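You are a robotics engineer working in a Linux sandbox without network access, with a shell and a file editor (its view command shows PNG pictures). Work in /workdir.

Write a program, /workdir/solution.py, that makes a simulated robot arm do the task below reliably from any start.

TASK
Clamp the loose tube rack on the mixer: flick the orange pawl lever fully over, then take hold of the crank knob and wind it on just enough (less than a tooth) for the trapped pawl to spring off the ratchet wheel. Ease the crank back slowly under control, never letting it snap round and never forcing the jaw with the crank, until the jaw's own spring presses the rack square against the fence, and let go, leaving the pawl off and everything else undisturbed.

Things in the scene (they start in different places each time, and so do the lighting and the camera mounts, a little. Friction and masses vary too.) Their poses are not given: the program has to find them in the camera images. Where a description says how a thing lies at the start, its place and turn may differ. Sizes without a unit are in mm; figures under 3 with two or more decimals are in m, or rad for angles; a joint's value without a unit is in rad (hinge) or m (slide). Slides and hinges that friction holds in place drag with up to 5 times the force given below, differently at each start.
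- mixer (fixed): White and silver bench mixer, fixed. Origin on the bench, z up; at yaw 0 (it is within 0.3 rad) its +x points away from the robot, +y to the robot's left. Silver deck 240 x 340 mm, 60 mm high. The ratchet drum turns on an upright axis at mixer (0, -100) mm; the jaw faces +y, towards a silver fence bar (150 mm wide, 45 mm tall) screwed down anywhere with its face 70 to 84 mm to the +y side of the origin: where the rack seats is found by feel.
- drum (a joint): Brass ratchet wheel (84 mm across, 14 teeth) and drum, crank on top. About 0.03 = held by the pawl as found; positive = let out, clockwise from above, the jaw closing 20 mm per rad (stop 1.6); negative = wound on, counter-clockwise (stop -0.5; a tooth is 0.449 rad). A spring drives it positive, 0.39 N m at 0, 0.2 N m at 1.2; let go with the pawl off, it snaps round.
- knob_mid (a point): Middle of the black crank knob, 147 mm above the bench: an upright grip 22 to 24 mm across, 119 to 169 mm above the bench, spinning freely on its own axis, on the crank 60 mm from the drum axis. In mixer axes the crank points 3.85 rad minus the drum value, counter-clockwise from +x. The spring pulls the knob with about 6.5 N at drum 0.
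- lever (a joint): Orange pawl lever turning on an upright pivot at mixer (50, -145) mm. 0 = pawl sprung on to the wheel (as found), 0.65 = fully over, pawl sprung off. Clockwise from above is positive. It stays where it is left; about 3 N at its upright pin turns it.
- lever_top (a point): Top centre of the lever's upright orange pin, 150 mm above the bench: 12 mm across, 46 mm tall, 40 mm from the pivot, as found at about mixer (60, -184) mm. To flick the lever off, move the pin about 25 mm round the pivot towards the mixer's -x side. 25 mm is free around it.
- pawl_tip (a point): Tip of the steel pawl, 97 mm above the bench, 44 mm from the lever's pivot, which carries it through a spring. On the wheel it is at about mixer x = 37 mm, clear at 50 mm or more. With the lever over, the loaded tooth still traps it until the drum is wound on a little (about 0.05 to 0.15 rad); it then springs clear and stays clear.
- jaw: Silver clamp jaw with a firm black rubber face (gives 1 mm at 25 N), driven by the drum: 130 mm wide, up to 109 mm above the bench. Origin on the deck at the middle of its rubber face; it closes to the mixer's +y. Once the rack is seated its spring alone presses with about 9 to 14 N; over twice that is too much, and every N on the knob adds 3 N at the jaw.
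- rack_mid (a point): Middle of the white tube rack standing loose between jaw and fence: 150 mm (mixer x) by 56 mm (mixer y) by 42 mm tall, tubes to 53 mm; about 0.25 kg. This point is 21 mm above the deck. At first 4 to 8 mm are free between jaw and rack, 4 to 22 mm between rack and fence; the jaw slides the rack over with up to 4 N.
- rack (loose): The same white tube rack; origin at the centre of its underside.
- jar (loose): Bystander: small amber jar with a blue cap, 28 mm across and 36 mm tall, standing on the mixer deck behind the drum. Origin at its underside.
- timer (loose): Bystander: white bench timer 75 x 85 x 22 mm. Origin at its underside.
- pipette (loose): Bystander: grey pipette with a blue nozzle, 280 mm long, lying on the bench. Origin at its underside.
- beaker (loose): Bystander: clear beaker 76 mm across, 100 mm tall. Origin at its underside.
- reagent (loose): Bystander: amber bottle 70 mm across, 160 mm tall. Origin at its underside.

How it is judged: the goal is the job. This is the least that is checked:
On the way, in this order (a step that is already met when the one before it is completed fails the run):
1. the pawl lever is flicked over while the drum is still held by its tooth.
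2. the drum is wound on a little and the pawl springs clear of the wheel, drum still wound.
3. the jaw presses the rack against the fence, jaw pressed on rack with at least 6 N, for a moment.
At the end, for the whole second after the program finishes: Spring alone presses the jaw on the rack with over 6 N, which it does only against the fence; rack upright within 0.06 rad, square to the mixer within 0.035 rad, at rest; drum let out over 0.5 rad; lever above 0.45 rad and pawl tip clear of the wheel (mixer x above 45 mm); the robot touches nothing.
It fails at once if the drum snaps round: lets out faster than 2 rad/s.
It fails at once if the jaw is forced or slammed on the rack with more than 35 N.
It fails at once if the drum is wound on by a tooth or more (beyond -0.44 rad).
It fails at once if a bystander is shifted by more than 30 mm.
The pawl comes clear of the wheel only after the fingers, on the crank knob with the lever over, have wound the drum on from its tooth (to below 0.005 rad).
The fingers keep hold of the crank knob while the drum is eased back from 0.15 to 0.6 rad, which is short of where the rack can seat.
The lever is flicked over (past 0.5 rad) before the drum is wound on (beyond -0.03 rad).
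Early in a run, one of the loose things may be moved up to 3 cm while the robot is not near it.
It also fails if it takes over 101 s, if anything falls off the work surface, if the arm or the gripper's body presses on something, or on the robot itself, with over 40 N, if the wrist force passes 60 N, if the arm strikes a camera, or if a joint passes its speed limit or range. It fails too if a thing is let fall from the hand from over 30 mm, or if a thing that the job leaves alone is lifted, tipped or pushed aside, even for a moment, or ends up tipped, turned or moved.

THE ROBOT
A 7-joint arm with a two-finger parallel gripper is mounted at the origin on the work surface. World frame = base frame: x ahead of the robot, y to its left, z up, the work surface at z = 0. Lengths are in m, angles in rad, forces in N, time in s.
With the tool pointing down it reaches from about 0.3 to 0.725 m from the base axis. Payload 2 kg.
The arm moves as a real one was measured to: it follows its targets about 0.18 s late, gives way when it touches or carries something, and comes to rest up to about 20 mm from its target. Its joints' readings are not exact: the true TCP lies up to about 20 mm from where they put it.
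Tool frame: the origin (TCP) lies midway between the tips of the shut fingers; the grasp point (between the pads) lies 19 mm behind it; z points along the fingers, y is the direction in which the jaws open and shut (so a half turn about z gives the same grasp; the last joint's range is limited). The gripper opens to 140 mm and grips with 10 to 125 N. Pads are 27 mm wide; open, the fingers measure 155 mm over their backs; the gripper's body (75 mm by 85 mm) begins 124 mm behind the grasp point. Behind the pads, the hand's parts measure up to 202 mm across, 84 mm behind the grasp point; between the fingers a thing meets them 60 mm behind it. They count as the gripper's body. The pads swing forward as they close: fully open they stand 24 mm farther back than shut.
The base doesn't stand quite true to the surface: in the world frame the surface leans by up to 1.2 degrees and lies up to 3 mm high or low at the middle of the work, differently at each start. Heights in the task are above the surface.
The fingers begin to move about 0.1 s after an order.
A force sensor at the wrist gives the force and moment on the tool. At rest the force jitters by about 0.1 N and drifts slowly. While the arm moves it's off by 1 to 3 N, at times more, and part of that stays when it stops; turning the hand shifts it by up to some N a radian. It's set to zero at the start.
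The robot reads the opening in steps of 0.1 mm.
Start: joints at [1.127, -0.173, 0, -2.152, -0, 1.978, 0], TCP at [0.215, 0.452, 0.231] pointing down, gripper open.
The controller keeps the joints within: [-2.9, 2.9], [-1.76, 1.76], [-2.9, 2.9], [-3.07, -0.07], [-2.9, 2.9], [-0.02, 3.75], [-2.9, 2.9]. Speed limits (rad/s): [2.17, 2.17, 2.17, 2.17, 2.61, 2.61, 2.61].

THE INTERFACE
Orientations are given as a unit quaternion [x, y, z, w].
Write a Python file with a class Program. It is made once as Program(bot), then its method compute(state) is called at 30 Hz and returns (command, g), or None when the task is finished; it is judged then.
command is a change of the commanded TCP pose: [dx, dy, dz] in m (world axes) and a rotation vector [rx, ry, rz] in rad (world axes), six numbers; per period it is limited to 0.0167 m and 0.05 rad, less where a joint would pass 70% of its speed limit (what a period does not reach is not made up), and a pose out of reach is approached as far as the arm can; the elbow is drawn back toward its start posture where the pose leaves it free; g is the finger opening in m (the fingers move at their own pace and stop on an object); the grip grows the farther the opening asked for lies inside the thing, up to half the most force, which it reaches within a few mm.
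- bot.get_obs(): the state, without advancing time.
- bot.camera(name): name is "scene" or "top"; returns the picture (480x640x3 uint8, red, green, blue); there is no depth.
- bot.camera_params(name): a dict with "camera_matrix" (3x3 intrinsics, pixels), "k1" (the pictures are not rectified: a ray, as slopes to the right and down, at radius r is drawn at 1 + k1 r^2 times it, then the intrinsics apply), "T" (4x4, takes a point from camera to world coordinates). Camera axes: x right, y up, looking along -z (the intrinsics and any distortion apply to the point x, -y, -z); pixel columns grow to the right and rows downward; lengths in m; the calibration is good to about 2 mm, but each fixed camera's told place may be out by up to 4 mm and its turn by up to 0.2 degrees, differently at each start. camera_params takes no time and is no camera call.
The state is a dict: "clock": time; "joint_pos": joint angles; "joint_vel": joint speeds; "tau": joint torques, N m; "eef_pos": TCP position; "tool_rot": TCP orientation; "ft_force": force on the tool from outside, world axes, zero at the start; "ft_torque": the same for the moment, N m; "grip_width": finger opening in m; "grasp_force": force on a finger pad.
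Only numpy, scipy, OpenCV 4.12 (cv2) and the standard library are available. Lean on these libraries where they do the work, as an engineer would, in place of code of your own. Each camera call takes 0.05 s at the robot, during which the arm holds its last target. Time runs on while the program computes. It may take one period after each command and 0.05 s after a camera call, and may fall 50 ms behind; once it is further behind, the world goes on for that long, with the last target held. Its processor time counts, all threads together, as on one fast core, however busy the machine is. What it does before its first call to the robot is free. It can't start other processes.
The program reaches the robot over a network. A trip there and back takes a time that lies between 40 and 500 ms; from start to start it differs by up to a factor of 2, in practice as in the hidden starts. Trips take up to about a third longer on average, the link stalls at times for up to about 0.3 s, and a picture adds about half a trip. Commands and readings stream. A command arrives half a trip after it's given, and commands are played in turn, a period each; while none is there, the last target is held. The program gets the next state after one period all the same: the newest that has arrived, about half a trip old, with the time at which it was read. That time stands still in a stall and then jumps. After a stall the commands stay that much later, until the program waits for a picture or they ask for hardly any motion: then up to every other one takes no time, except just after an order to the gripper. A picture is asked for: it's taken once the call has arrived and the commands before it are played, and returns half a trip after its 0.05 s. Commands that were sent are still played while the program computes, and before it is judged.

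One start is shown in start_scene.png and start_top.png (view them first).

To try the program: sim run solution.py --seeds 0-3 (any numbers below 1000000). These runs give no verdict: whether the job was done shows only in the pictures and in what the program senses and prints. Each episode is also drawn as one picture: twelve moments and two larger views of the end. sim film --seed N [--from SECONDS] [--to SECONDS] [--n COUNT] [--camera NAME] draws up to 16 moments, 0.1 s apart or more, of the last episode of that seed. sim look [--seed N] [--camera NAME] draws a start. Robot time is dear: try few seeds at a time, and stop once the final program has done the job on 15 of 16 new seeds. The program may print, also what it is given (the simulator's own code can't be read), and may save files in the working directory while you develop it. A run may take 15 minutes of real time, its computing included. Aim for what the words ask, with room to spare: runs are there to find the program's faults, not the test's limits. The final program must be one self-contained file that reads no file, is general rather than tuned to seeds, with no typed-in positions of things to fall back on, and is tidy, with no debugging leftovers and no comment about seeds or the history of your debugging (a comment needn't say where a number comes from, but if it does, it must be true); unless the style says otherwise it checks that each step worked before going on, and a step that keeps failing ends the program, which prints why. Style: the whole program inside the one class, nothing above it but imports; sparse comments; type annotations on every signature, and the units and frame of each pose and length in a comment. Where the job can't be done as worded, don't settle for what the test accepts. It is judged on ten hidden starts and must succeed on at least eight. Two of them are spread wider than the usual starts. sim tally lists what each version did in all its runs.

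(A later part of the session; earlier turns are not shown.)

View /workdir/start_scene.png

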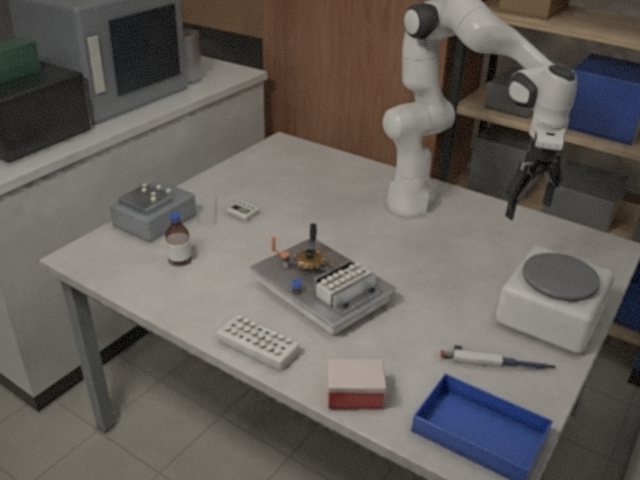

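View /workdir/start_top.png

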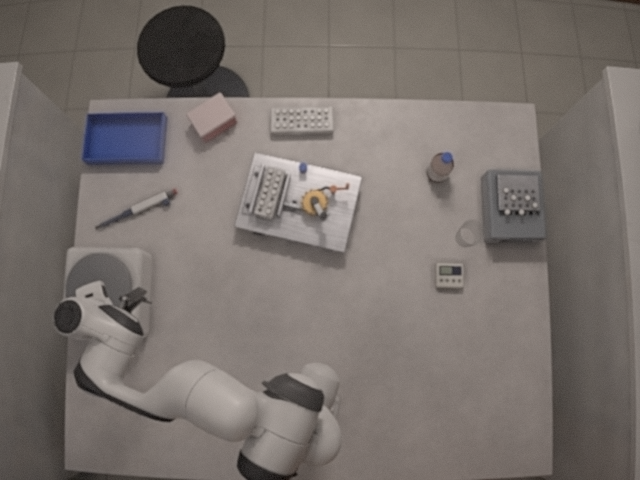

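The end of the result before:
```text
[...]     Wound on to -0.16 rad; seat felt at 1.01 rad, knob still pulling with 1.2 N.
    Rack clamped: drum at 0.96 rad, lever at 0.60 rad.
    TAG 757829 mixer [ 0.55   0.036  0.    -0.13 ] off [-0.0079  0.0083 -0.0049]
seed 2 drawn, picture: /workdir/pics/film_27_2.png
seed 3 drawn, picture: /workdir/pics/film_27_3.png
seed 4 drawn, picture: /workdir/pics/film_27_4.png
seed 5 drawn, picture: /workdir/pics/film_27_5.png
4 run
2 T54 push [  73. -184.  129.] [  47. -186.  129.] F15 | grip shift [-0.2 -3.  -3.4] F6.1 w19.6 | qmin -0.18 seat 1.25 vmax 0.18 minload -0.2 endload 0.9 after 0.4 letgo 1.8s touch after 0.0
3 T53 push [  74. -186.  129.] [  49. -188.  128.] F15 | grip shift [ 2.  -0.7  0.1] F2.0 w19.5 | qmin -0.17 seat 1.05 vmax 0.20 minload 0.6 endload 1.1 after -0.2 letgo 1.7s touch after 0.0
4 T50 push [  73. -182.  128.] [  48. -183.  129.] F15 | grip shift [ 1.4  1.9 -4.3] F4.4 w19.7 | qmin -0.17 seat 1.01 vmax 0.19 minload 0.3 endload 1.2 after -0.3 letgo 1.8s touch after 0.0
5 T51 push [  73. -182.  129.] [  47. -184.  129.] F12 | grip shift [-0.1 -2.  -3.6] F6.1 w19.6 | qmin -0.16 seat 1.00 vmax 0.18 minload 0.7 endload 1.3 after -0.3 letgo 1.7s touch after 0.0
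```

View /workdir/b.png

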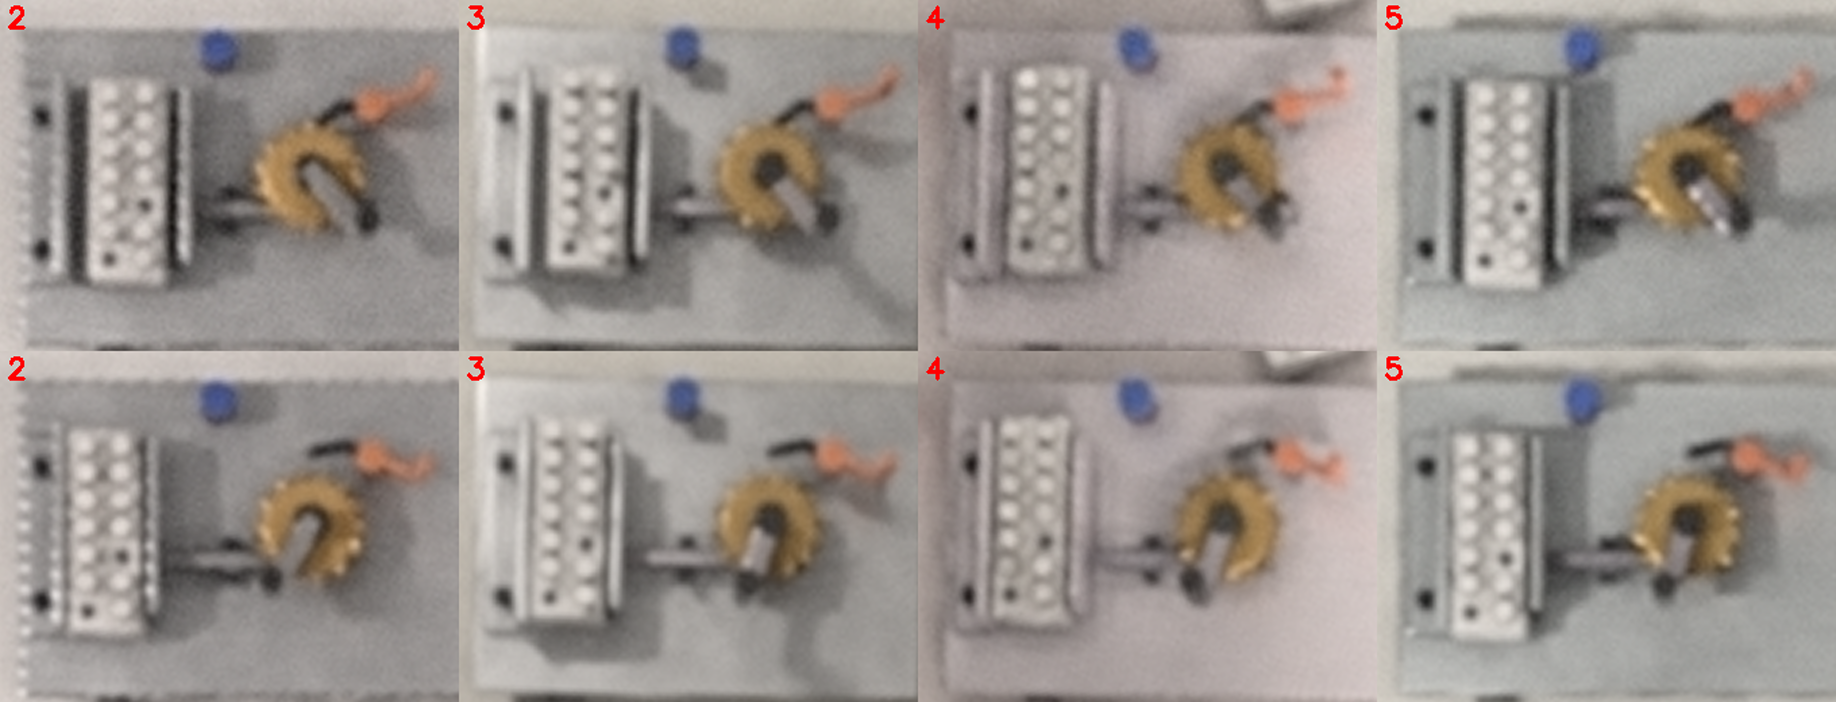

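```bash
cd /workdir; sed -n 1,400p solution.py
```

```bash
cd /workdir; sim run solution.py --seeds 1000-1007 | tee f1.txt
```

```text
import itertools
from collections import deque
from typing import Any, Callable, Generator, Optional

import cv2
import numpy as np
from scipy import ndimage, optimize
from scipy.spatial.transform import Rotation
from scipy.special import expit


class Program:
    """Flicks the pawl lever, frees the pawl with the crank and eases the jaw on to the rack.

    Units: m, rad, N, s. Frames: mixer (origin on the bench), world (as the top camera
    sees it) and arm (the world as the joint readings give it; world = arm + self.offset).
    """

    Steps = Generator[None, None, Any]  # yields once per control period
    DT = 1 / 30
    UP = np.array([0.0, 0.0, 1.0])
    LEVEL = np.array([1.0, 1.0, 0.0])

    # Mixer frame, m.
    DRUM = np.array([0.0, -0.100])
    PIVOT = np.array([0.050, -0.145])
    DECK_SPOT = np.array([-0.085, -0.068])  # bare deck beside the wheel
    CRANK_RADIUS = 0.060
    PIN_RADIUS = 0.006
    PIN_TOP = 0.150
    DECK_Z = 0.060
    PUSH_Z = 0.128  # fingertip heights
    GRIP_Z = 0.133
    SIGHT_Z = 0.140
    CLEAR_Z = 0.205
    TRAVEL_Z = 0.235

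    # Joint values and hand headings in the mixer frame, rad.
    DRUM_HELD = 0.03
    LEVER_OVER = 0.65
    LEVER_HEADING = -np.pi / 2
    CRANK_HEADING = -0.34  # the jaws open along the knob's path where the rack seats

    # Shut fingers, m, tool frame: half thickness, and the box they make in a picture.
    FINGER_BACK = 0.0075
    FINGER_BOX = ((-0.0130, 0.0130), (-0.005, 0.005), (-0.100, -0.006))

    def __init__(self, bot: Any) -> None:
        self.bot = bot
        self.cameras = {name: bot.camera_params(name) for name in ("top", "scene")}
        self.state = bot.get_obs()
        self.fresh = True
        self.forces = deque([self.state["ft_force"]], maxlen=15)  # N, world axes
        self.bias = np.zeros(3)  # N, world axes
        self.home = self.state["eef_pos"].copy()  # m, arm frame
        self.target = self.home.copy()  # commanded TCP, m, arm frame
        self.target_rot = Rotation.from_quat(self.state["tool_rot"])
        self.sent, self.sent_rot = self.target.copy(), self.target_rot
        self.opening = 0.0  # m
        self.offset = np.zeros(3)  # m, world axes
        self.mixer = np.zeros(4)  # x, y, z in m and yaw in rad, world frame
        self.scene_shift = np.zeros(2)  # pixels; makes the scene camera agree with the top one
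        self.lever_touched = False
        self.axis = np.zeros(3)  # drum axis as felt through the knob, m, world frame
        self.steps = self.job()

    def compute(self, state: dict) -> Optional[tuple[np.ndarray, float]]:
        self.fresh = state["clock"] > self.state["clock"]
        self.state = state
        if self.fresh:
            self.forces.append(state["ft_force"])
        try:
            next(self.steps)
        except StopIteration:
            return None
        except RuntimeError as error:
            print(f"Stopped: {error}.")
            return None
        shift = self.capped(self.target - self.sent, 0.012)  # m, world axes
        turn = self.capped((self.target_rot * self.sent_rot.inv()).as_rotvec(), 0.04)  # rad
        self.sent = self.sent + shift
        self.sent_rot = Rotation.from_rotvec(turn) * self.sent_rot
        return np.r_[shift, turn], float(self.opening)

    # ------------------------------------------------------------------ the job

    def job(self) -> Steps:
        yield from self.attempt(self.find_mixer, "the mixer was not found")
        yield from self.attempt(self.find_fingertips, "the fingertips could not be located")
        yield from self.attempt(self.flick_lever, "the lever would not go over")
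        yield from self.attempt(self.grip_knob, "the knob could not be gripped")
        for angle in (0.17, 0.24, 0.30):  # rad from the tooth
            yield from self.wind_on(angle)
            wound = self.drum()
            if (yield from self.ease_back()):
                break
            print(f"The drum stopped short, at {self.drum():.2f} rad.")
        else:
            raise RuntimeError("the pawl would not spring off the wheel")
        print(f"Wound on to {wound:.2f} rad; seat felt at {self.drum():.2f} rad, "
              f"knob still pulling with {self.load():.1f} N.")
        yield from self.let_go()
        self.check_result()

    def attempt(self, step: Callable[[], Steps], failure: str) -> Steps:
        for count in (1, 2, 3):
            if (yield from step()):
                return
            print(f"Try {count} of 3: {failure}.")
        raise RuntimeError(failure)

    def find_mixer(self) -> Steps:
        """Fits a drawn wheel and lever to the top picture, then lines the scene camera up with it."""
        yield
        top, scene = self.colours("top"), self.colours("scene")
        rough = self.search_mixer(top)
        solids = self.solids(self.DRUM_HELD, 0.0)
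        window = self.window("top", top, rough)
        fit = self.fit(lambda p: self.misfit("top", window, solids, rough + np.insert(p, 2, 0.0)),
                       np.zeros(3), [0.001, 0.001, 0.01], 0.05)
        if self.explained(fit.fun, window[1]) < 0.5:
            return False
        self.mixer = rough + np.insert(fit.x, 2, 0.0)
        self.scene_shift = np.zeros(2)
        pixels, seen = self.window("scene", scene, self.mixer)
        fit = self.fit(lambda p: self.misfit("scene", (pixels - p, seen), solids, self.mixer),
                       np.zeros(2), 1.0, 0.05)
        self.scene_shift = fit.x
        return self.explained(fit.fun, seen) > 0.3

    def find_fingertips(self) -> Steps:
        """Sets self.offset: across the scene camera's ray by sight, along it by touching the deck."""
        yield from self.move(self.place(self.DECK_SPOT, self.TRAVEL_Z), 0.22, self.CRANK_HEADING)
        backdrop = self.bot.camera("scene").mean(axis=2)
        if not (yield from self.lower(self.place(self.DECK_SPOT, self.SIGHT_Z), speed=0.08)):
            return False
        yield from self.wait(0.4)
        picture = self.bot.camera("scene").mean(axis=2)
        yield
        sighted = self.sight_fingertips(picture, backdrop)
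        if sighted is None:
            return False
        self.offset = self.offset + sighted
        ray = self.tcp() - self.cameras["scene"]["T"][:3, 3]

        deck = self.place(self.DECK_SPOT, self.DECK_Z)
        above = deck + 0.03 * self.UP  # m, world frame
        touched = ((yield from self.lower(above, speed=0.06, tolerance=0.004))
                   and (yield from self.probe(-self.UP, deck, threshold=3.0)))
        error = deck[2] - self.tcp()[2]  # m
        yield from self.move(self.place(self.DECK_SPOT, self.CLEAR_Z), speed=0.12)
        if not touched or abs(error) > 0.025:
            return False
        self.offset = self.offset + ray * error / ray[2]
        return True

    def flick_lever(self) -> Steps:
        """Pushes the pin with the back of the shut fingers until the lever meets its stop."""
        standoff = np.array([self.PIN_RADIUS + self.FINGER_BACK, 0.0])  # m, mixer frame
        push = Rotation.from_euler("z", self.mixer[3]).apply([-1.0, 0.0, 0.0])
        # Fingertips (m, world frame) as they meet the pin and at its stop; leaning fingers meet its top.
        touches = np.array([self.place(self.pin(a) + standoff, self.PUSH_Z) for a in (0.0, self.LEVER_OVER)])
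        lean = self.hand(self.LEVER_HEADING, touches[0]).apply(self.UP) * self.LEVEL
        first, last = touches + lean * (self.PIN_TOP - self.PUSH_Z)
        start = first - 0.016 * push
        yield from self.move(start + (self.CLEAR_Z - self.PUSH_Z) * self.UP, 0.15, self.LEVER_HEADING)
        over = False
        if (yield from self.lower(start, speed=0.045, tolerance=0.004)):
            if (yield from self.probe(push, first, threshold=2.0)):
                if not self.lever_touched:
                    self.refine_offset((first - self.tcp()) @ push, push)
                self.lever_touched = True
                over = yield from self.push_to_stop(push, last)
            self.target = self.state["eef_pos"] - 0.006 * push  # m, arm frame
            yield from self.wait(0.6)
        yield from self.rise()
        return over

    def refine_offset(self, error: float, normal: np.ndarray) -> None:
        """Takes up a touch error (m along normal) in the level direction the scene camera sees worst."""
        ray = (self.tcp() - self.cameras["scene"]["T"][:3, 3]) * self.LEVEL
        self.offset = self.offset + self.capped(ray * error / (ray @ normal), 0.012)

    def push_to_stop(self, push: np.ndarray, stop: np.ndarray) -> Steps:
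        """True once the force rises clearly above the lever's drag near stop (m, world frame)."""
        drag = 3.0  # N
        deadline = self.state["clock"] + 10.0
        while (left := (stop - self.tcp()) @ push) > -0.012 and self.state["clock"] < deadline:
            force = -self.force(4) @ push
            if left > 0.006:
                drag = max(drag, force)
            if force > min(drag + 7.0, 30.0):
                return left <= 0.006
            self.guide(push, speed=0.018)
            yield
        return False

    def grip_knob(self) -> Steps:
        """Closes slowly on the knob while the arm yields, which centres the hand on it."""
        knob = self.knob(self.DRUM_HELD)
        self.opening = 0.07  # m
        yield from self.move(self.place(knob, self.CLEAR_Z), 0.15, self.CRANK_HEADING)
        if (yield from self.lower(self.place(knob, self.GRIP_Z), speed=0.045, tolerance=0.0025)):
            yield from self.wait(0.6)
            self.tare()
            for _ in range(90):
                self.opening = max(self.opening - 0.026 * self.DT, 0.012)
                self.comply(self.force(3))
                yield
            if 0.015 < self.state["grip_width"] < 0.028 and self.state["grasp_force"] > 15.0:
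                self.axis = self.tcp() - self.place(knob, 0.0) + self.place(self.DRUM, 0.0)
                return True
        self.opening = 0.07
        yield from self.wait(0.6)
        yield from self.rise()
        return False

    def wind_on(self, angle: float) -> Steps:
        """Winds the drum angle (rad) off its tooth and pauses there for the pawl to spring clear."""
        goal = self.DRUM_HELD - angle
        deadline = self.state["clock"] + 10.0
        while (left := self.drum() - goal) > 0.0:
            if self.load() > 20.0 or self.state["clock"] > deadline:
                raise RuntimeError("the crank would not wind on")
            self.turn_crank(-min(0.012, 0.004 + 0.06 * left))  # m/s
            yield
        for _ in range(15):
            self.turn_crank(0.0)
            yield

    def ease_back(self) -> Steps:
        """Follows the spring at a speed that falls with its pull. False if it stops short of a seat."""
        angles, loads = [], []
        deadline = self.state["clock"] + 40.0
        while True:
            drum, load = self.drum(), self.load()
            if drum > 1.68 or self.state["clock"] > deadline:
                raise RuntimeError("the jaw did not come to rest on the rack")
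            if self.fresh:
                angles.append(drum)
                loads.append(load)
                if load < -1.5 or self.come_to_rest(np.array(angles), np.array(loads)):
                    return drum > 0.55
            self.turn_crank(float(np.clip(0.002 * load, 0.003, 0.010)))  # m/s
            yield

    @staticmethod
    def come_to_rest(angles: np.ndarray, loads: np.ndarray) -> bool:
        """The crank has stopped and its pull has gone, or has dropped more than sliding the rack takes."""
        if len(angles) < 12 or angles[-1] - angles[-12] > 0.015:
            return False
        before = loads[np.abs(angles - (angles[-1] - 0.12)) < 0.05]
        limit = max(np.median(before) - 2.4, 0.8) if len(before) else 0.8  # N
        return bool(np.mean(loads[-4:]) < limit)

    def let_go(self) -> Steps:
        """Opens slowly, so a knob that still pulls rides on a pad until the rack holds it."""
        held = self.state["grip_width"]  # m
        self.opening = held - 0.003
        free = 0
        while free < 20 or self.state["grip_width"] < held + 0.008:
            if self.opening > 0.12:
                raise RuntimeError("the crank still pulls on the open fingers")
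            if self.fresh:
                self.opening += 0.008 * self.DT
                free = free + 1 if self.state["grasp_force"] < 0.05 else 0
            yield
        self.opening = max(self.opening, 0.06)
        yield from self.wait(0.5)
        yield from self.rise()
        yield from self.move(self.home + self.offset, speed=0.25)
        yield from self.wait(0.3)

    def check_result(self) -> None:
        """Reads the drum and lever values (rad) from the top picture."""
        window = self.window("top", self.colours("top"), self.mixer)
        fit = self.fit(lambda p: self.misfit("top", window, self.solids(*p), self.mixer),
                       np.array([1.0, 0.5]), 0.1, 0.05)
        drum, lever = fit.x
        if drum < 0.5 or lever < 0.45:
            raise RuntimeError(f"the clamp is not as it should be: drum {drum:.2f}, lever {lever:.2f} rad")
        print(f"Rack clamped: drum at {drum:.2f} rad, lever at {lever:.2f} rad.")

    # ------------------------------------------------------------------ crank

    def spoke(self) -> np.ndarray:
        """Unit vector from the drum axis to the hand, world axes."""
        arm = (self.tcp() - self.axis) * self.LEVEL
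        return arm / np.linalg.norm(arm)

    def drum(self) -> float:
        """Drum value, rad, from where the hand holds the knob."""
        x, y, _ = self.spoke()
        return float(3.85 - (np.arctan2(y, x) - self.mixer[3]) % (2 * np.pi))

    def load(self) -> float:
        """Pull of the knob on the hand in the letting-out direction, N."""
        return float(self.force(5) @ np.cross(self.spoke(), self.UP))

    def turn_crank(self, speed: float) -> None:
        """One period along the knob's path at speed (m/s, positive lets out)."""
        self.guide(np.cross(self.spoke(), self.UP), speed)

    # ------------------------------------------------------------------ motion

    def tcp(self) -> np.ndarray:
        """Fingertips, m, world frame."""
        return self.state["eef_pos"] + self.offset

    def force(self, samples: int) -> np.ndarray:
        """Mean of the latest wrist forces, N, world axes."""
        return np.mean(list(self.forces)[-samples:], axis=0) - self.bias

    def tare(self) -> None:
        self.bias = np.mean(self.forces, axis=0)

    def wait(self, seconds: float) -> Steps:
        for _ in range(round(seconds / self.DT)):
            yield

    def comply(self, force: np.ndarray) -> None:
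        """Gives way to force (N, world axes) at 1.5 mm/s per N."""
        if self.fresh:
            self.target = self.target + self.capped(0.0015 * force, 0.01) * self.DT

    def guide(self, direction: np.ndarray, speed: float) -> None:
        """One period along direction (world axes) at speed (m/s), yielding to forces across it."""
        force = self.force(5)
        self.comply(force - (force @ direction) * direction)
        if self.fresh:
            self.target = self.target + speed * self.DT * direction

    def correct(self, error: np.ndarray) -> None:
        """Integrates a position error (m, world axes), as friction leaves the arm short of its target."""
        if self.fresh:
            self.target = self.target + self.capped(1.5 * error, 0.02) * self.DT

    def creep(self, direction: np.ndarray, through: np.ndarray, speed: float) -> None:
        """One period along the line through a point (m, world frame) at speed (m/s)."""
        error = through - self.tcp()
        self.correct(error - (error @ direction) * direction)
        if self.fresh:
            self.target = self.target + speed * self.DT * direction

    def settle(self, goal: np.ndarray, tolerance: float) -> Steps:
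        """Works the fingertips to within tolerance (m) of goal (m, world frame)."""
        yield from self.wait(0.3)
        for _ in range(75):
            if np.linalg.norm(goal - self.tcp()) < tolerance or self.force(3)[2] > 6.0:
                return
            self.correct(goal - self.tcp())
            yield

    def move(self, goal: np.ndarray, speed: float, heading: Optional[float] = None) -> Steps:
        """Free move to goal (m, world frame) at a mean speed (m/s).

        With a heading (rad, mixer frame) the hand turns to it and settles at the goal.
        """
        start, start_rot = self.target, self.target_rot
        shift = goal - self.offset - start
        turn = np.zeros(3) if heading is None else (self.hand(heading, goal) * start_rot.inv()).as_rotvec()
        count = int(max(np.linalg.norm(shift) / speed, np.linalg.norm(turn) / 0.75, 0.3) / self.DT)
        for u in np.linspace(0.0, 1.0, count + 1)[1:]:
            blend = u * u * (3 - 2 * u)
            self.target = start + blend * shift
            self.target_rot = Rotation.from_rotvec(blend * turn) * start_rot
            yield
        if heading is not None:
            self.tare()
            yield from self.settle(goal, tolerance=0.004)

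    def rise(self) -> Steps:
        """Straight up to CLEAR_Z."""
        yield from self.move(np.r_[self.tcp()[:2], self.mixer[2] + self.CLEAR_Z], speed=0.1)
        yield from self.wait(0.2)

    def lower(self, goal: np.ndarray, speed: float, tolerance: Optional[float] = None) -> Steps:
        """Straight down to goal (m, world frame) at speed (m/s). False if something is in the way."""
        self.tare()
        floor = goal[2] - self.offset[2] - 0.004  # m, arm frame
        while self.target[2] > floor:
            if self.force(2)[2] > 6.0:
                self.target = self.state["eef_pos"] + 0.005 * self.UP
                return False
            self.creep(-self.UP, goal, speed)
            yield
        if tolerance is None:
            return True
        yield from self.settle(goal, tolerance)
        return self.force(3)[2] < 6.0 and np.linalg.norm(goal - self.tcp()) < 0.012

    def probe(self, direction: np.ndarray, expected: np.ndarray, threshold: float) -> Steps:
        """Feels for a touch of threshold (N), up to 0.032 m past expected (m, world frame)."""
        self.tare()
        deadline = self.state["clock"] + 7.0
        while (self.tcp() - expected) @ direction < 0.032 and self.state["clock"] < deadline:
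            if -self.force(3) @ direction > threshold:
                return True
            self.creep(direction, expected, speed=0.016)
            yield
```

```text
seed 1000: ran (50.72 s, 0.15 s of it while the program computed)
  peaks (forces smoothed over 0.04 s; joint_speed as a share of its limit): {'wrist_N': 16.22, 'joint_speed': 0.4}
  printed:
    Wound on to -0.17 rad; seat felt at 0.89 rad, knob still pulling with 1.4 N.
    Rack clamped: drum at 0.93 rad, lever at 0.61 rad.
seed 1001: ran (51.84 s, 0.11 s of it while the program computed)
  peaks (forces smoothed over 0.04 s; joint_speed as a share of its limit): {'wrist_N': 18.93, 'joint_speed': 0.43}
  printed:
    Wound on to -0.18 rad; seat felt at 0.87 rad, knob still pulling with 1.5 N.
    Rack clamped: drum at 0.89 rad, lever at 0.63 rad.
seed 1002: ran (54.53 s, 0.12 s of it while the program computed)
  peaks (forces smoothed over 0.04 s; joint_speed as a share of its limit): {'wrist_N': 18.06, 'joint_speed': 0.42}
  printed:
    Wound on to -0.18 rad; seat felt at 1.15 rad, knob still pulling with 0.7 N.
    Rack clamped: drum at 1.18 rad, lever at 0.63 rad.
seed 1003: ran (54.42 s)
  peaks (forces smoothed over 0.04 s; joint_speed as a share of its limit): {'wrist_N': 16.36, 'joint_speed': 0.41}
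  printed:
    Wound on to -0.17 rad; seat felt at 1.26 rad, knob still pulling with 0.7 N.
    Rack clamped: drum at 1.27 rad, lever at 0.69 rad.
seed 1004: ran (55.36 s, 0.08 s of it while the program computed)
  peaks (forces smoothed over 0.04 s; joint_speed as a share of its limit): {'wrist_N': 18.84, 'joint_speed': 0.41}
  printed:
    Wound on to -0.16 rad; seat felt at 1.33 rad, knob still pulling with 0.5 N.
    Rack clamped: drum at 1.26 rad, lever at 0.62 rad.
seed 1005: ran (56.78 s, 0.08 s of it while the program computed)
  peaks (forces smoothed over 0.04 s; joint_speed as a share of its limit): {'wrist_N': 19.32, 'joint_speed': 0.41}
  printed:
    Wound on to -0.17 rad; seat felt at 1.45 rad, knob still pulling with 0.7 N.
    Rack clamped: drum at 1.51 rad, lever at 0.68 rad.
seed 1006: ran (53.91 s, 0.1 s of it while the program computed)
  peaks (forces smoothed over 0.04 s; joint_speed as a share of its limit): {'wrist_N': 17.98, 'joint_speed': 0.37}
  printed:
    Wound on to -0.17 rad; seat felt at 0.98 rad, knob still pulling with 1.4 N.
    Rack clamped: drum at 0.97 rad, lever at 0.65 rad.
seed 1007: ran (58.23 s, 0.1 s of it while the program computed)
  peaks (forces smoothed over 0.04 s; joint_speed as a share of its limit): {'wrist_N': 15.96, 'joint_speed': 0.37}
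  printed:
    Wound on to -0.18 rad; seat felt at 1.38 rad, knob still pulling with 0.6 N.
    Rack clamped: drum at 1.40 rad, lever at 0.68 rad.
seed 1000 drawn, picture: /workdir/pics/film_35_1000.png
seed 1001 drawn, picture: /workdir/pics/film_35_1001.png
seed 1002 drawn, picture: /workdir/pics/film_35_1002.png
seed 1003 drawn, picture: /workdir/pics/film_35_1003.png
seed 1004 drawn, picture: /workdir/pics/film_35_1004.png
seed 1005 drawn, picture: /workdir/pics/film_35_1005.png
seed 1006 drawn, picture: /workdir/pics/film_35_1006.png
seed 1007 drawn, picture: /workdir/pics/film_35_1007.png
8 run
```

```bash
cd /workdir; sim run solution.py --seeds 1008-1015 | tee f2.txt | grep -v drawn; python3 - <<'E'
import cv2,glob,numpy as np
T=[]
for s in range(1000,1016):
    im=cv2.imread(glob.glob(f'pics/film_*_{s}.png')[0])[675:,:600].astype(np.float32)
    y=cv2.GaussianBlur(im[...,1]-im[...,0],(0,0),5)[120:330,150:450]; v,u=np.unravel_index(y.argmax(),y.shape); v+=120;u+=150
    t=cv2.resize(im[v-50:v+45,u-80:u+45],None,fx=3.7,fy=3.7,interpolation=cv2.INTER_CUBIC)
    t=(t*200/np.percentile(t,92)).clip(0,255).astype(np.uint8); cv2.putText(t,str(s),(5,20),0,.7,(0,0,255),2); T.append(t)
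cv2.imwrite('b.png',np.vstack([np.hstack(T[i:i+4]) for i in range(0,16,4)]))
E
sim tally
```

View /workdir/b.png

```text
seed 1008: ran (54.03 s, 0.1 s of it while the program computed)
  peaks (forces smoothed over 0.04 s; joint_speed as a share of its limit): {'wrist_N': 13.77, 'joint_speed': 0.41}
  printed:
    Wound on to -0.17 rad; seat felt at 1.34 rad, knob still pulling with 0.7 N.
    Rack clamped: drum at 1.30 rad, lever at 0.61 rad.
seed 1009: ran (53.94 s, 0.16 s of it while the program computed)
  peaks (forces smoothed over 0.04 s; joint_speed as a share of its limit): {'wrist_N': 15.53, 'joint_speed': 0.41}
  printed:
    Wound on to -0.17 rad; seat felt at 1.18 rad, knob still pulling with 0.8 N.
    Rack clamped: drum at 1.18 rad, lever at 0.64 rad.
seed 1010: ran (56.0 s, 0.12 s of it while the program computed)
  peaks (forces smoothed over 0.04 s; joint_speed as a share of its limit): {'wrist_N': 19.79, 'joint_speed': 0.42}
  printed:
    Wound on to -0.19 rad; seat felt at 1.27 rad, knob still pulling with 0.7 N.
    Rack clamped: drum at 1.26 rad, lever at 0.64 rad.
seed 1011: ran (52.62 s, 0.08 s of it while the program computed)
  peaks (forces smoothed over 0.04 s; joint_speed as a share of its limit): {'wrist_N': 15.15, 'joint_speed': 0.39}
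  printed:
    Wound on to -0.18 rad; seat felt at 1.02 rad, knob still pulling with 1.4 N.
    Rack clamped: drum at 1.02 rad, lever at 0.62 rad.
seed 1012: ran (53.53 s, 0.07 s of it while the program computed)
  peaks (forces smoothed over 0.04 s; joint_speed as a share of its limit): {'wrist_N': 13.67, 'joint_speed': 0.44}
  printed:
    Wound on to -0.18 rad; seat felt at 1.21 rad, knob still pulling with 0.7 N.
    Rack clamped: drum at 1.15 rad, lever at 0.61 rad.
seed 1013: ran (50.96 s, 0.09 s of it while the program computed)
  peaks (forces smoothed over 0.04 s; joint_speed as a share of its limit): {'wrist_N': 12.32, 'joint_speed': 0.42}
  printed:
    Wound on to -0.17 rad; seat felt at 0.91 rad, knob still pulling with 1.5 N.
    Rack clamped: drum at 0.92 rad, lever at 0.63 rad.
seed 1014: ran (51.43 s, 0.1 s of it while the program computed)
  peaks (forces smoothed over 0.04 s; joint_speed as a share of its limit): {'wrist_N': 14.29, 'joint_speed': 0.42}
  printed:
    Wound on to -0.16 rad; seat felt at 0.91 rad, knob still pulling with 1.6 N.
    Rack clamped: drum at 0.93 rad, lever at 0.63 rad.
seed 1015: ran (53.93 s, 0.07 s of it while the program computed)
  peaks (forces smoothed over 0.04 s; joint_speed as a share of its limit): {'wrist_N': 15.01, 'joint_speed': 0.38}
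  printed:
    Wound on to -0.18 rad; seat felt at 0.84 rad, knob still pulling with 1.5 N.
    Rack clamped: drum at 0.88 rad, lever at 0.65 rad.
8 run
version 1, grab.py: 2 runs, on seeds 0-1; peak wrist force 0 N, highest fall 0 mm, largest shift of a thing to be left alone 0 mm
version 2, grab.py: 12 runs, on seeds 0-11; peak wrist force 0 N, highest fall 0 mm, largest shift of a thing to be left alone 0 mm
version 3, ex1.py: 2 runs, on seeds 0-1; peak wrist force 16 N, highest fall 0 mm, largest shift of a thing to be left alone 0 mm
version 4, dev.py: 2 runs, on seeds 0-1; peak wrist force 20 N, highest fall 0 mm, largest shift of a thing to be left alone 0 mm
version 5, dev.py: 4 runs, on seeds 8-11; peak wrist force 20 N, highest fall 0 mm, largest shift of a thing to be left alone 0 mm
version 6, dev.py: 1 runs, on seeds 9; peak wrist force 15 N, highest fall 0 mm, largest shift of a thing to be left alone 0 mm
version 7, dev.py: 4 runs, on seeds 2-5; peak wrist force 17 N, highest fall 0 mm, largest shift of a thing to be left alone 0 mm
version 8, solution.py as it stands: 16 runs, on seeds 1000-1015; peak wrist force 20 N, highest fall 0 mm, largest shift of a thing to be left alone 0 mm
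```

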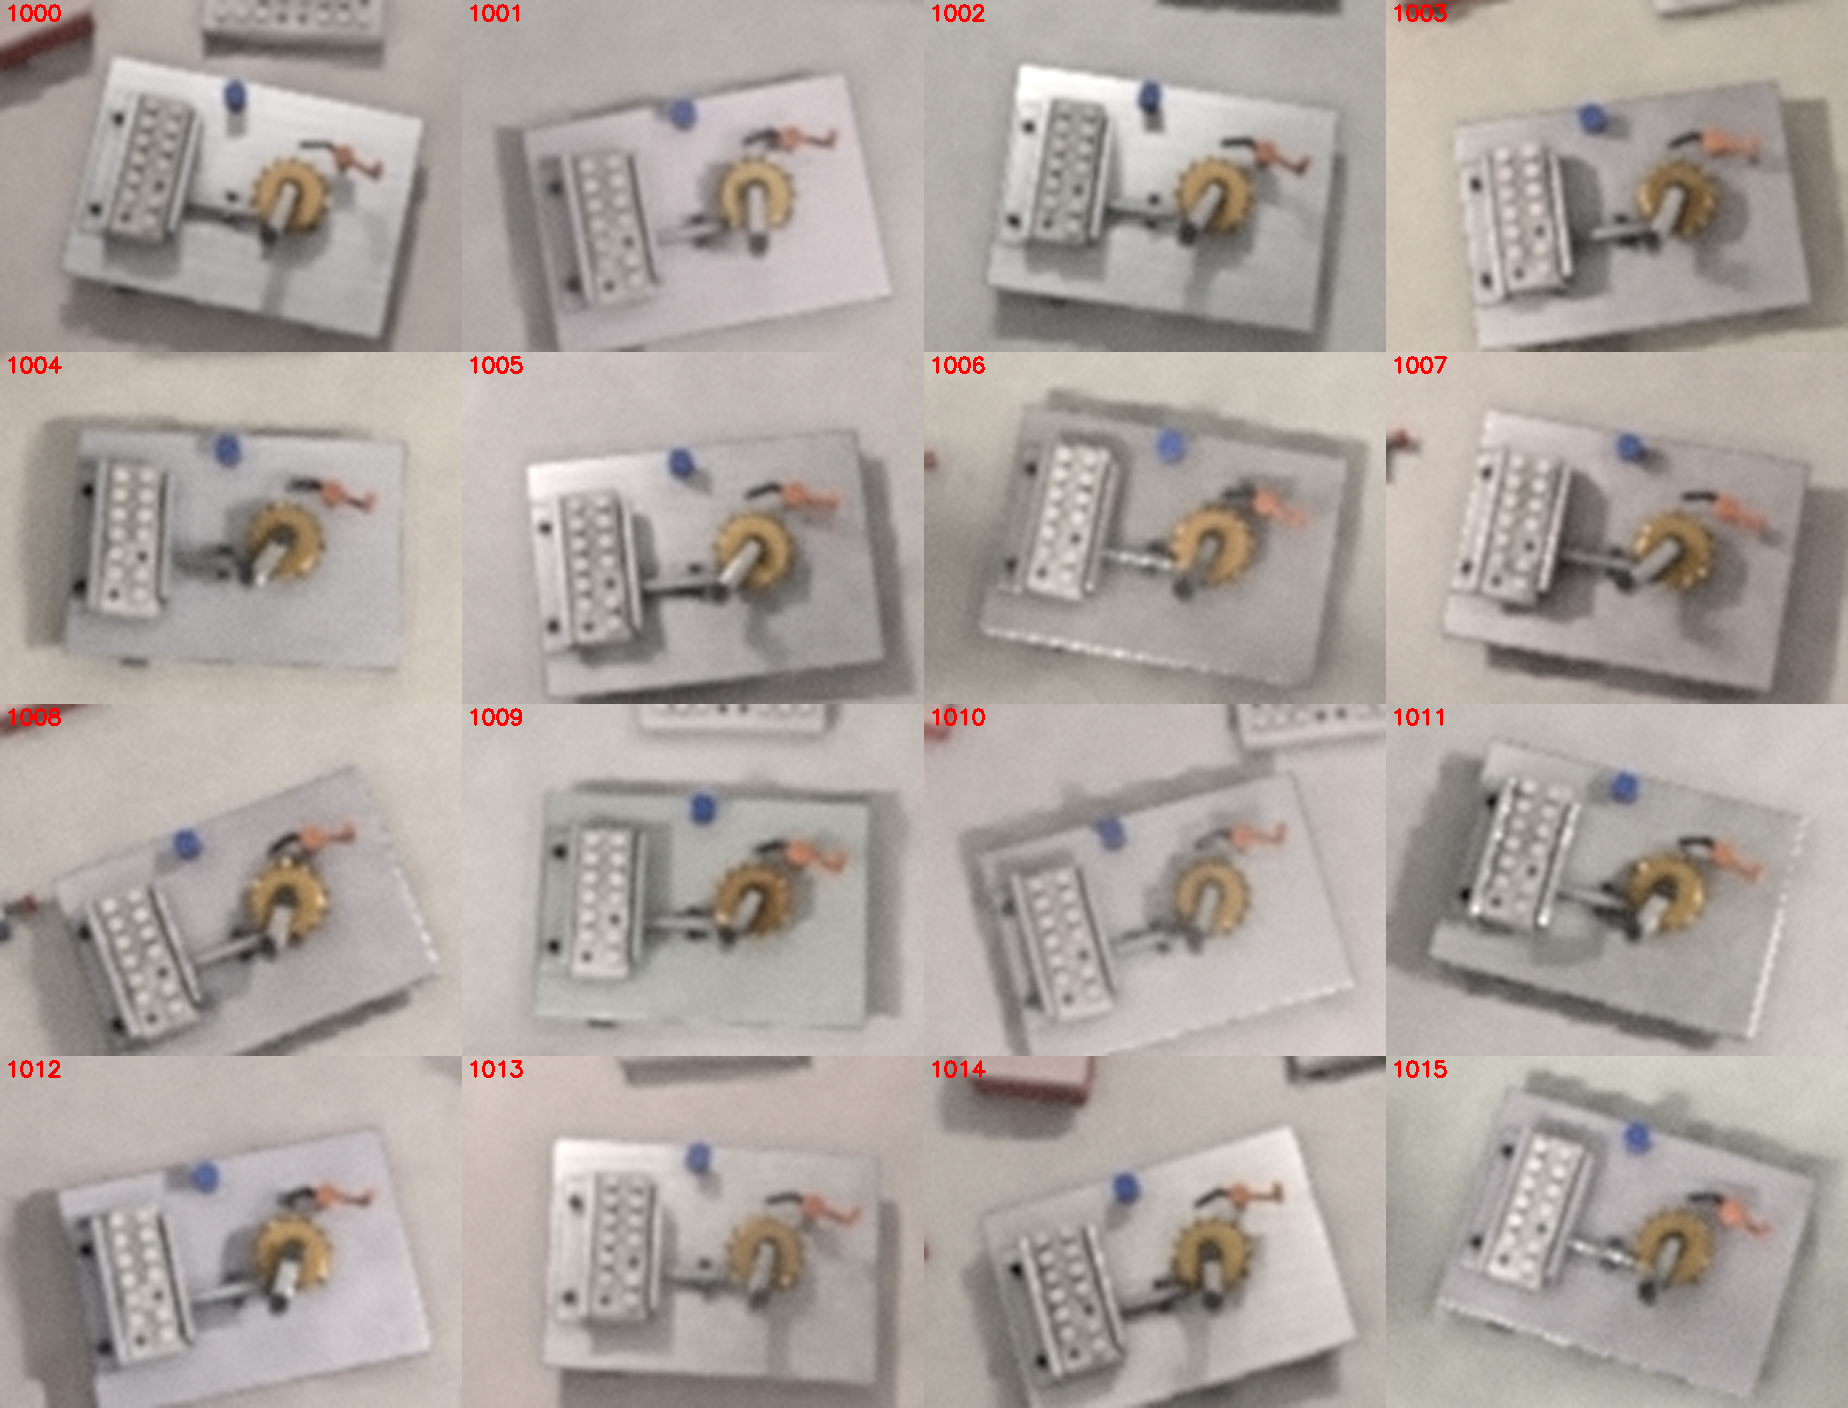

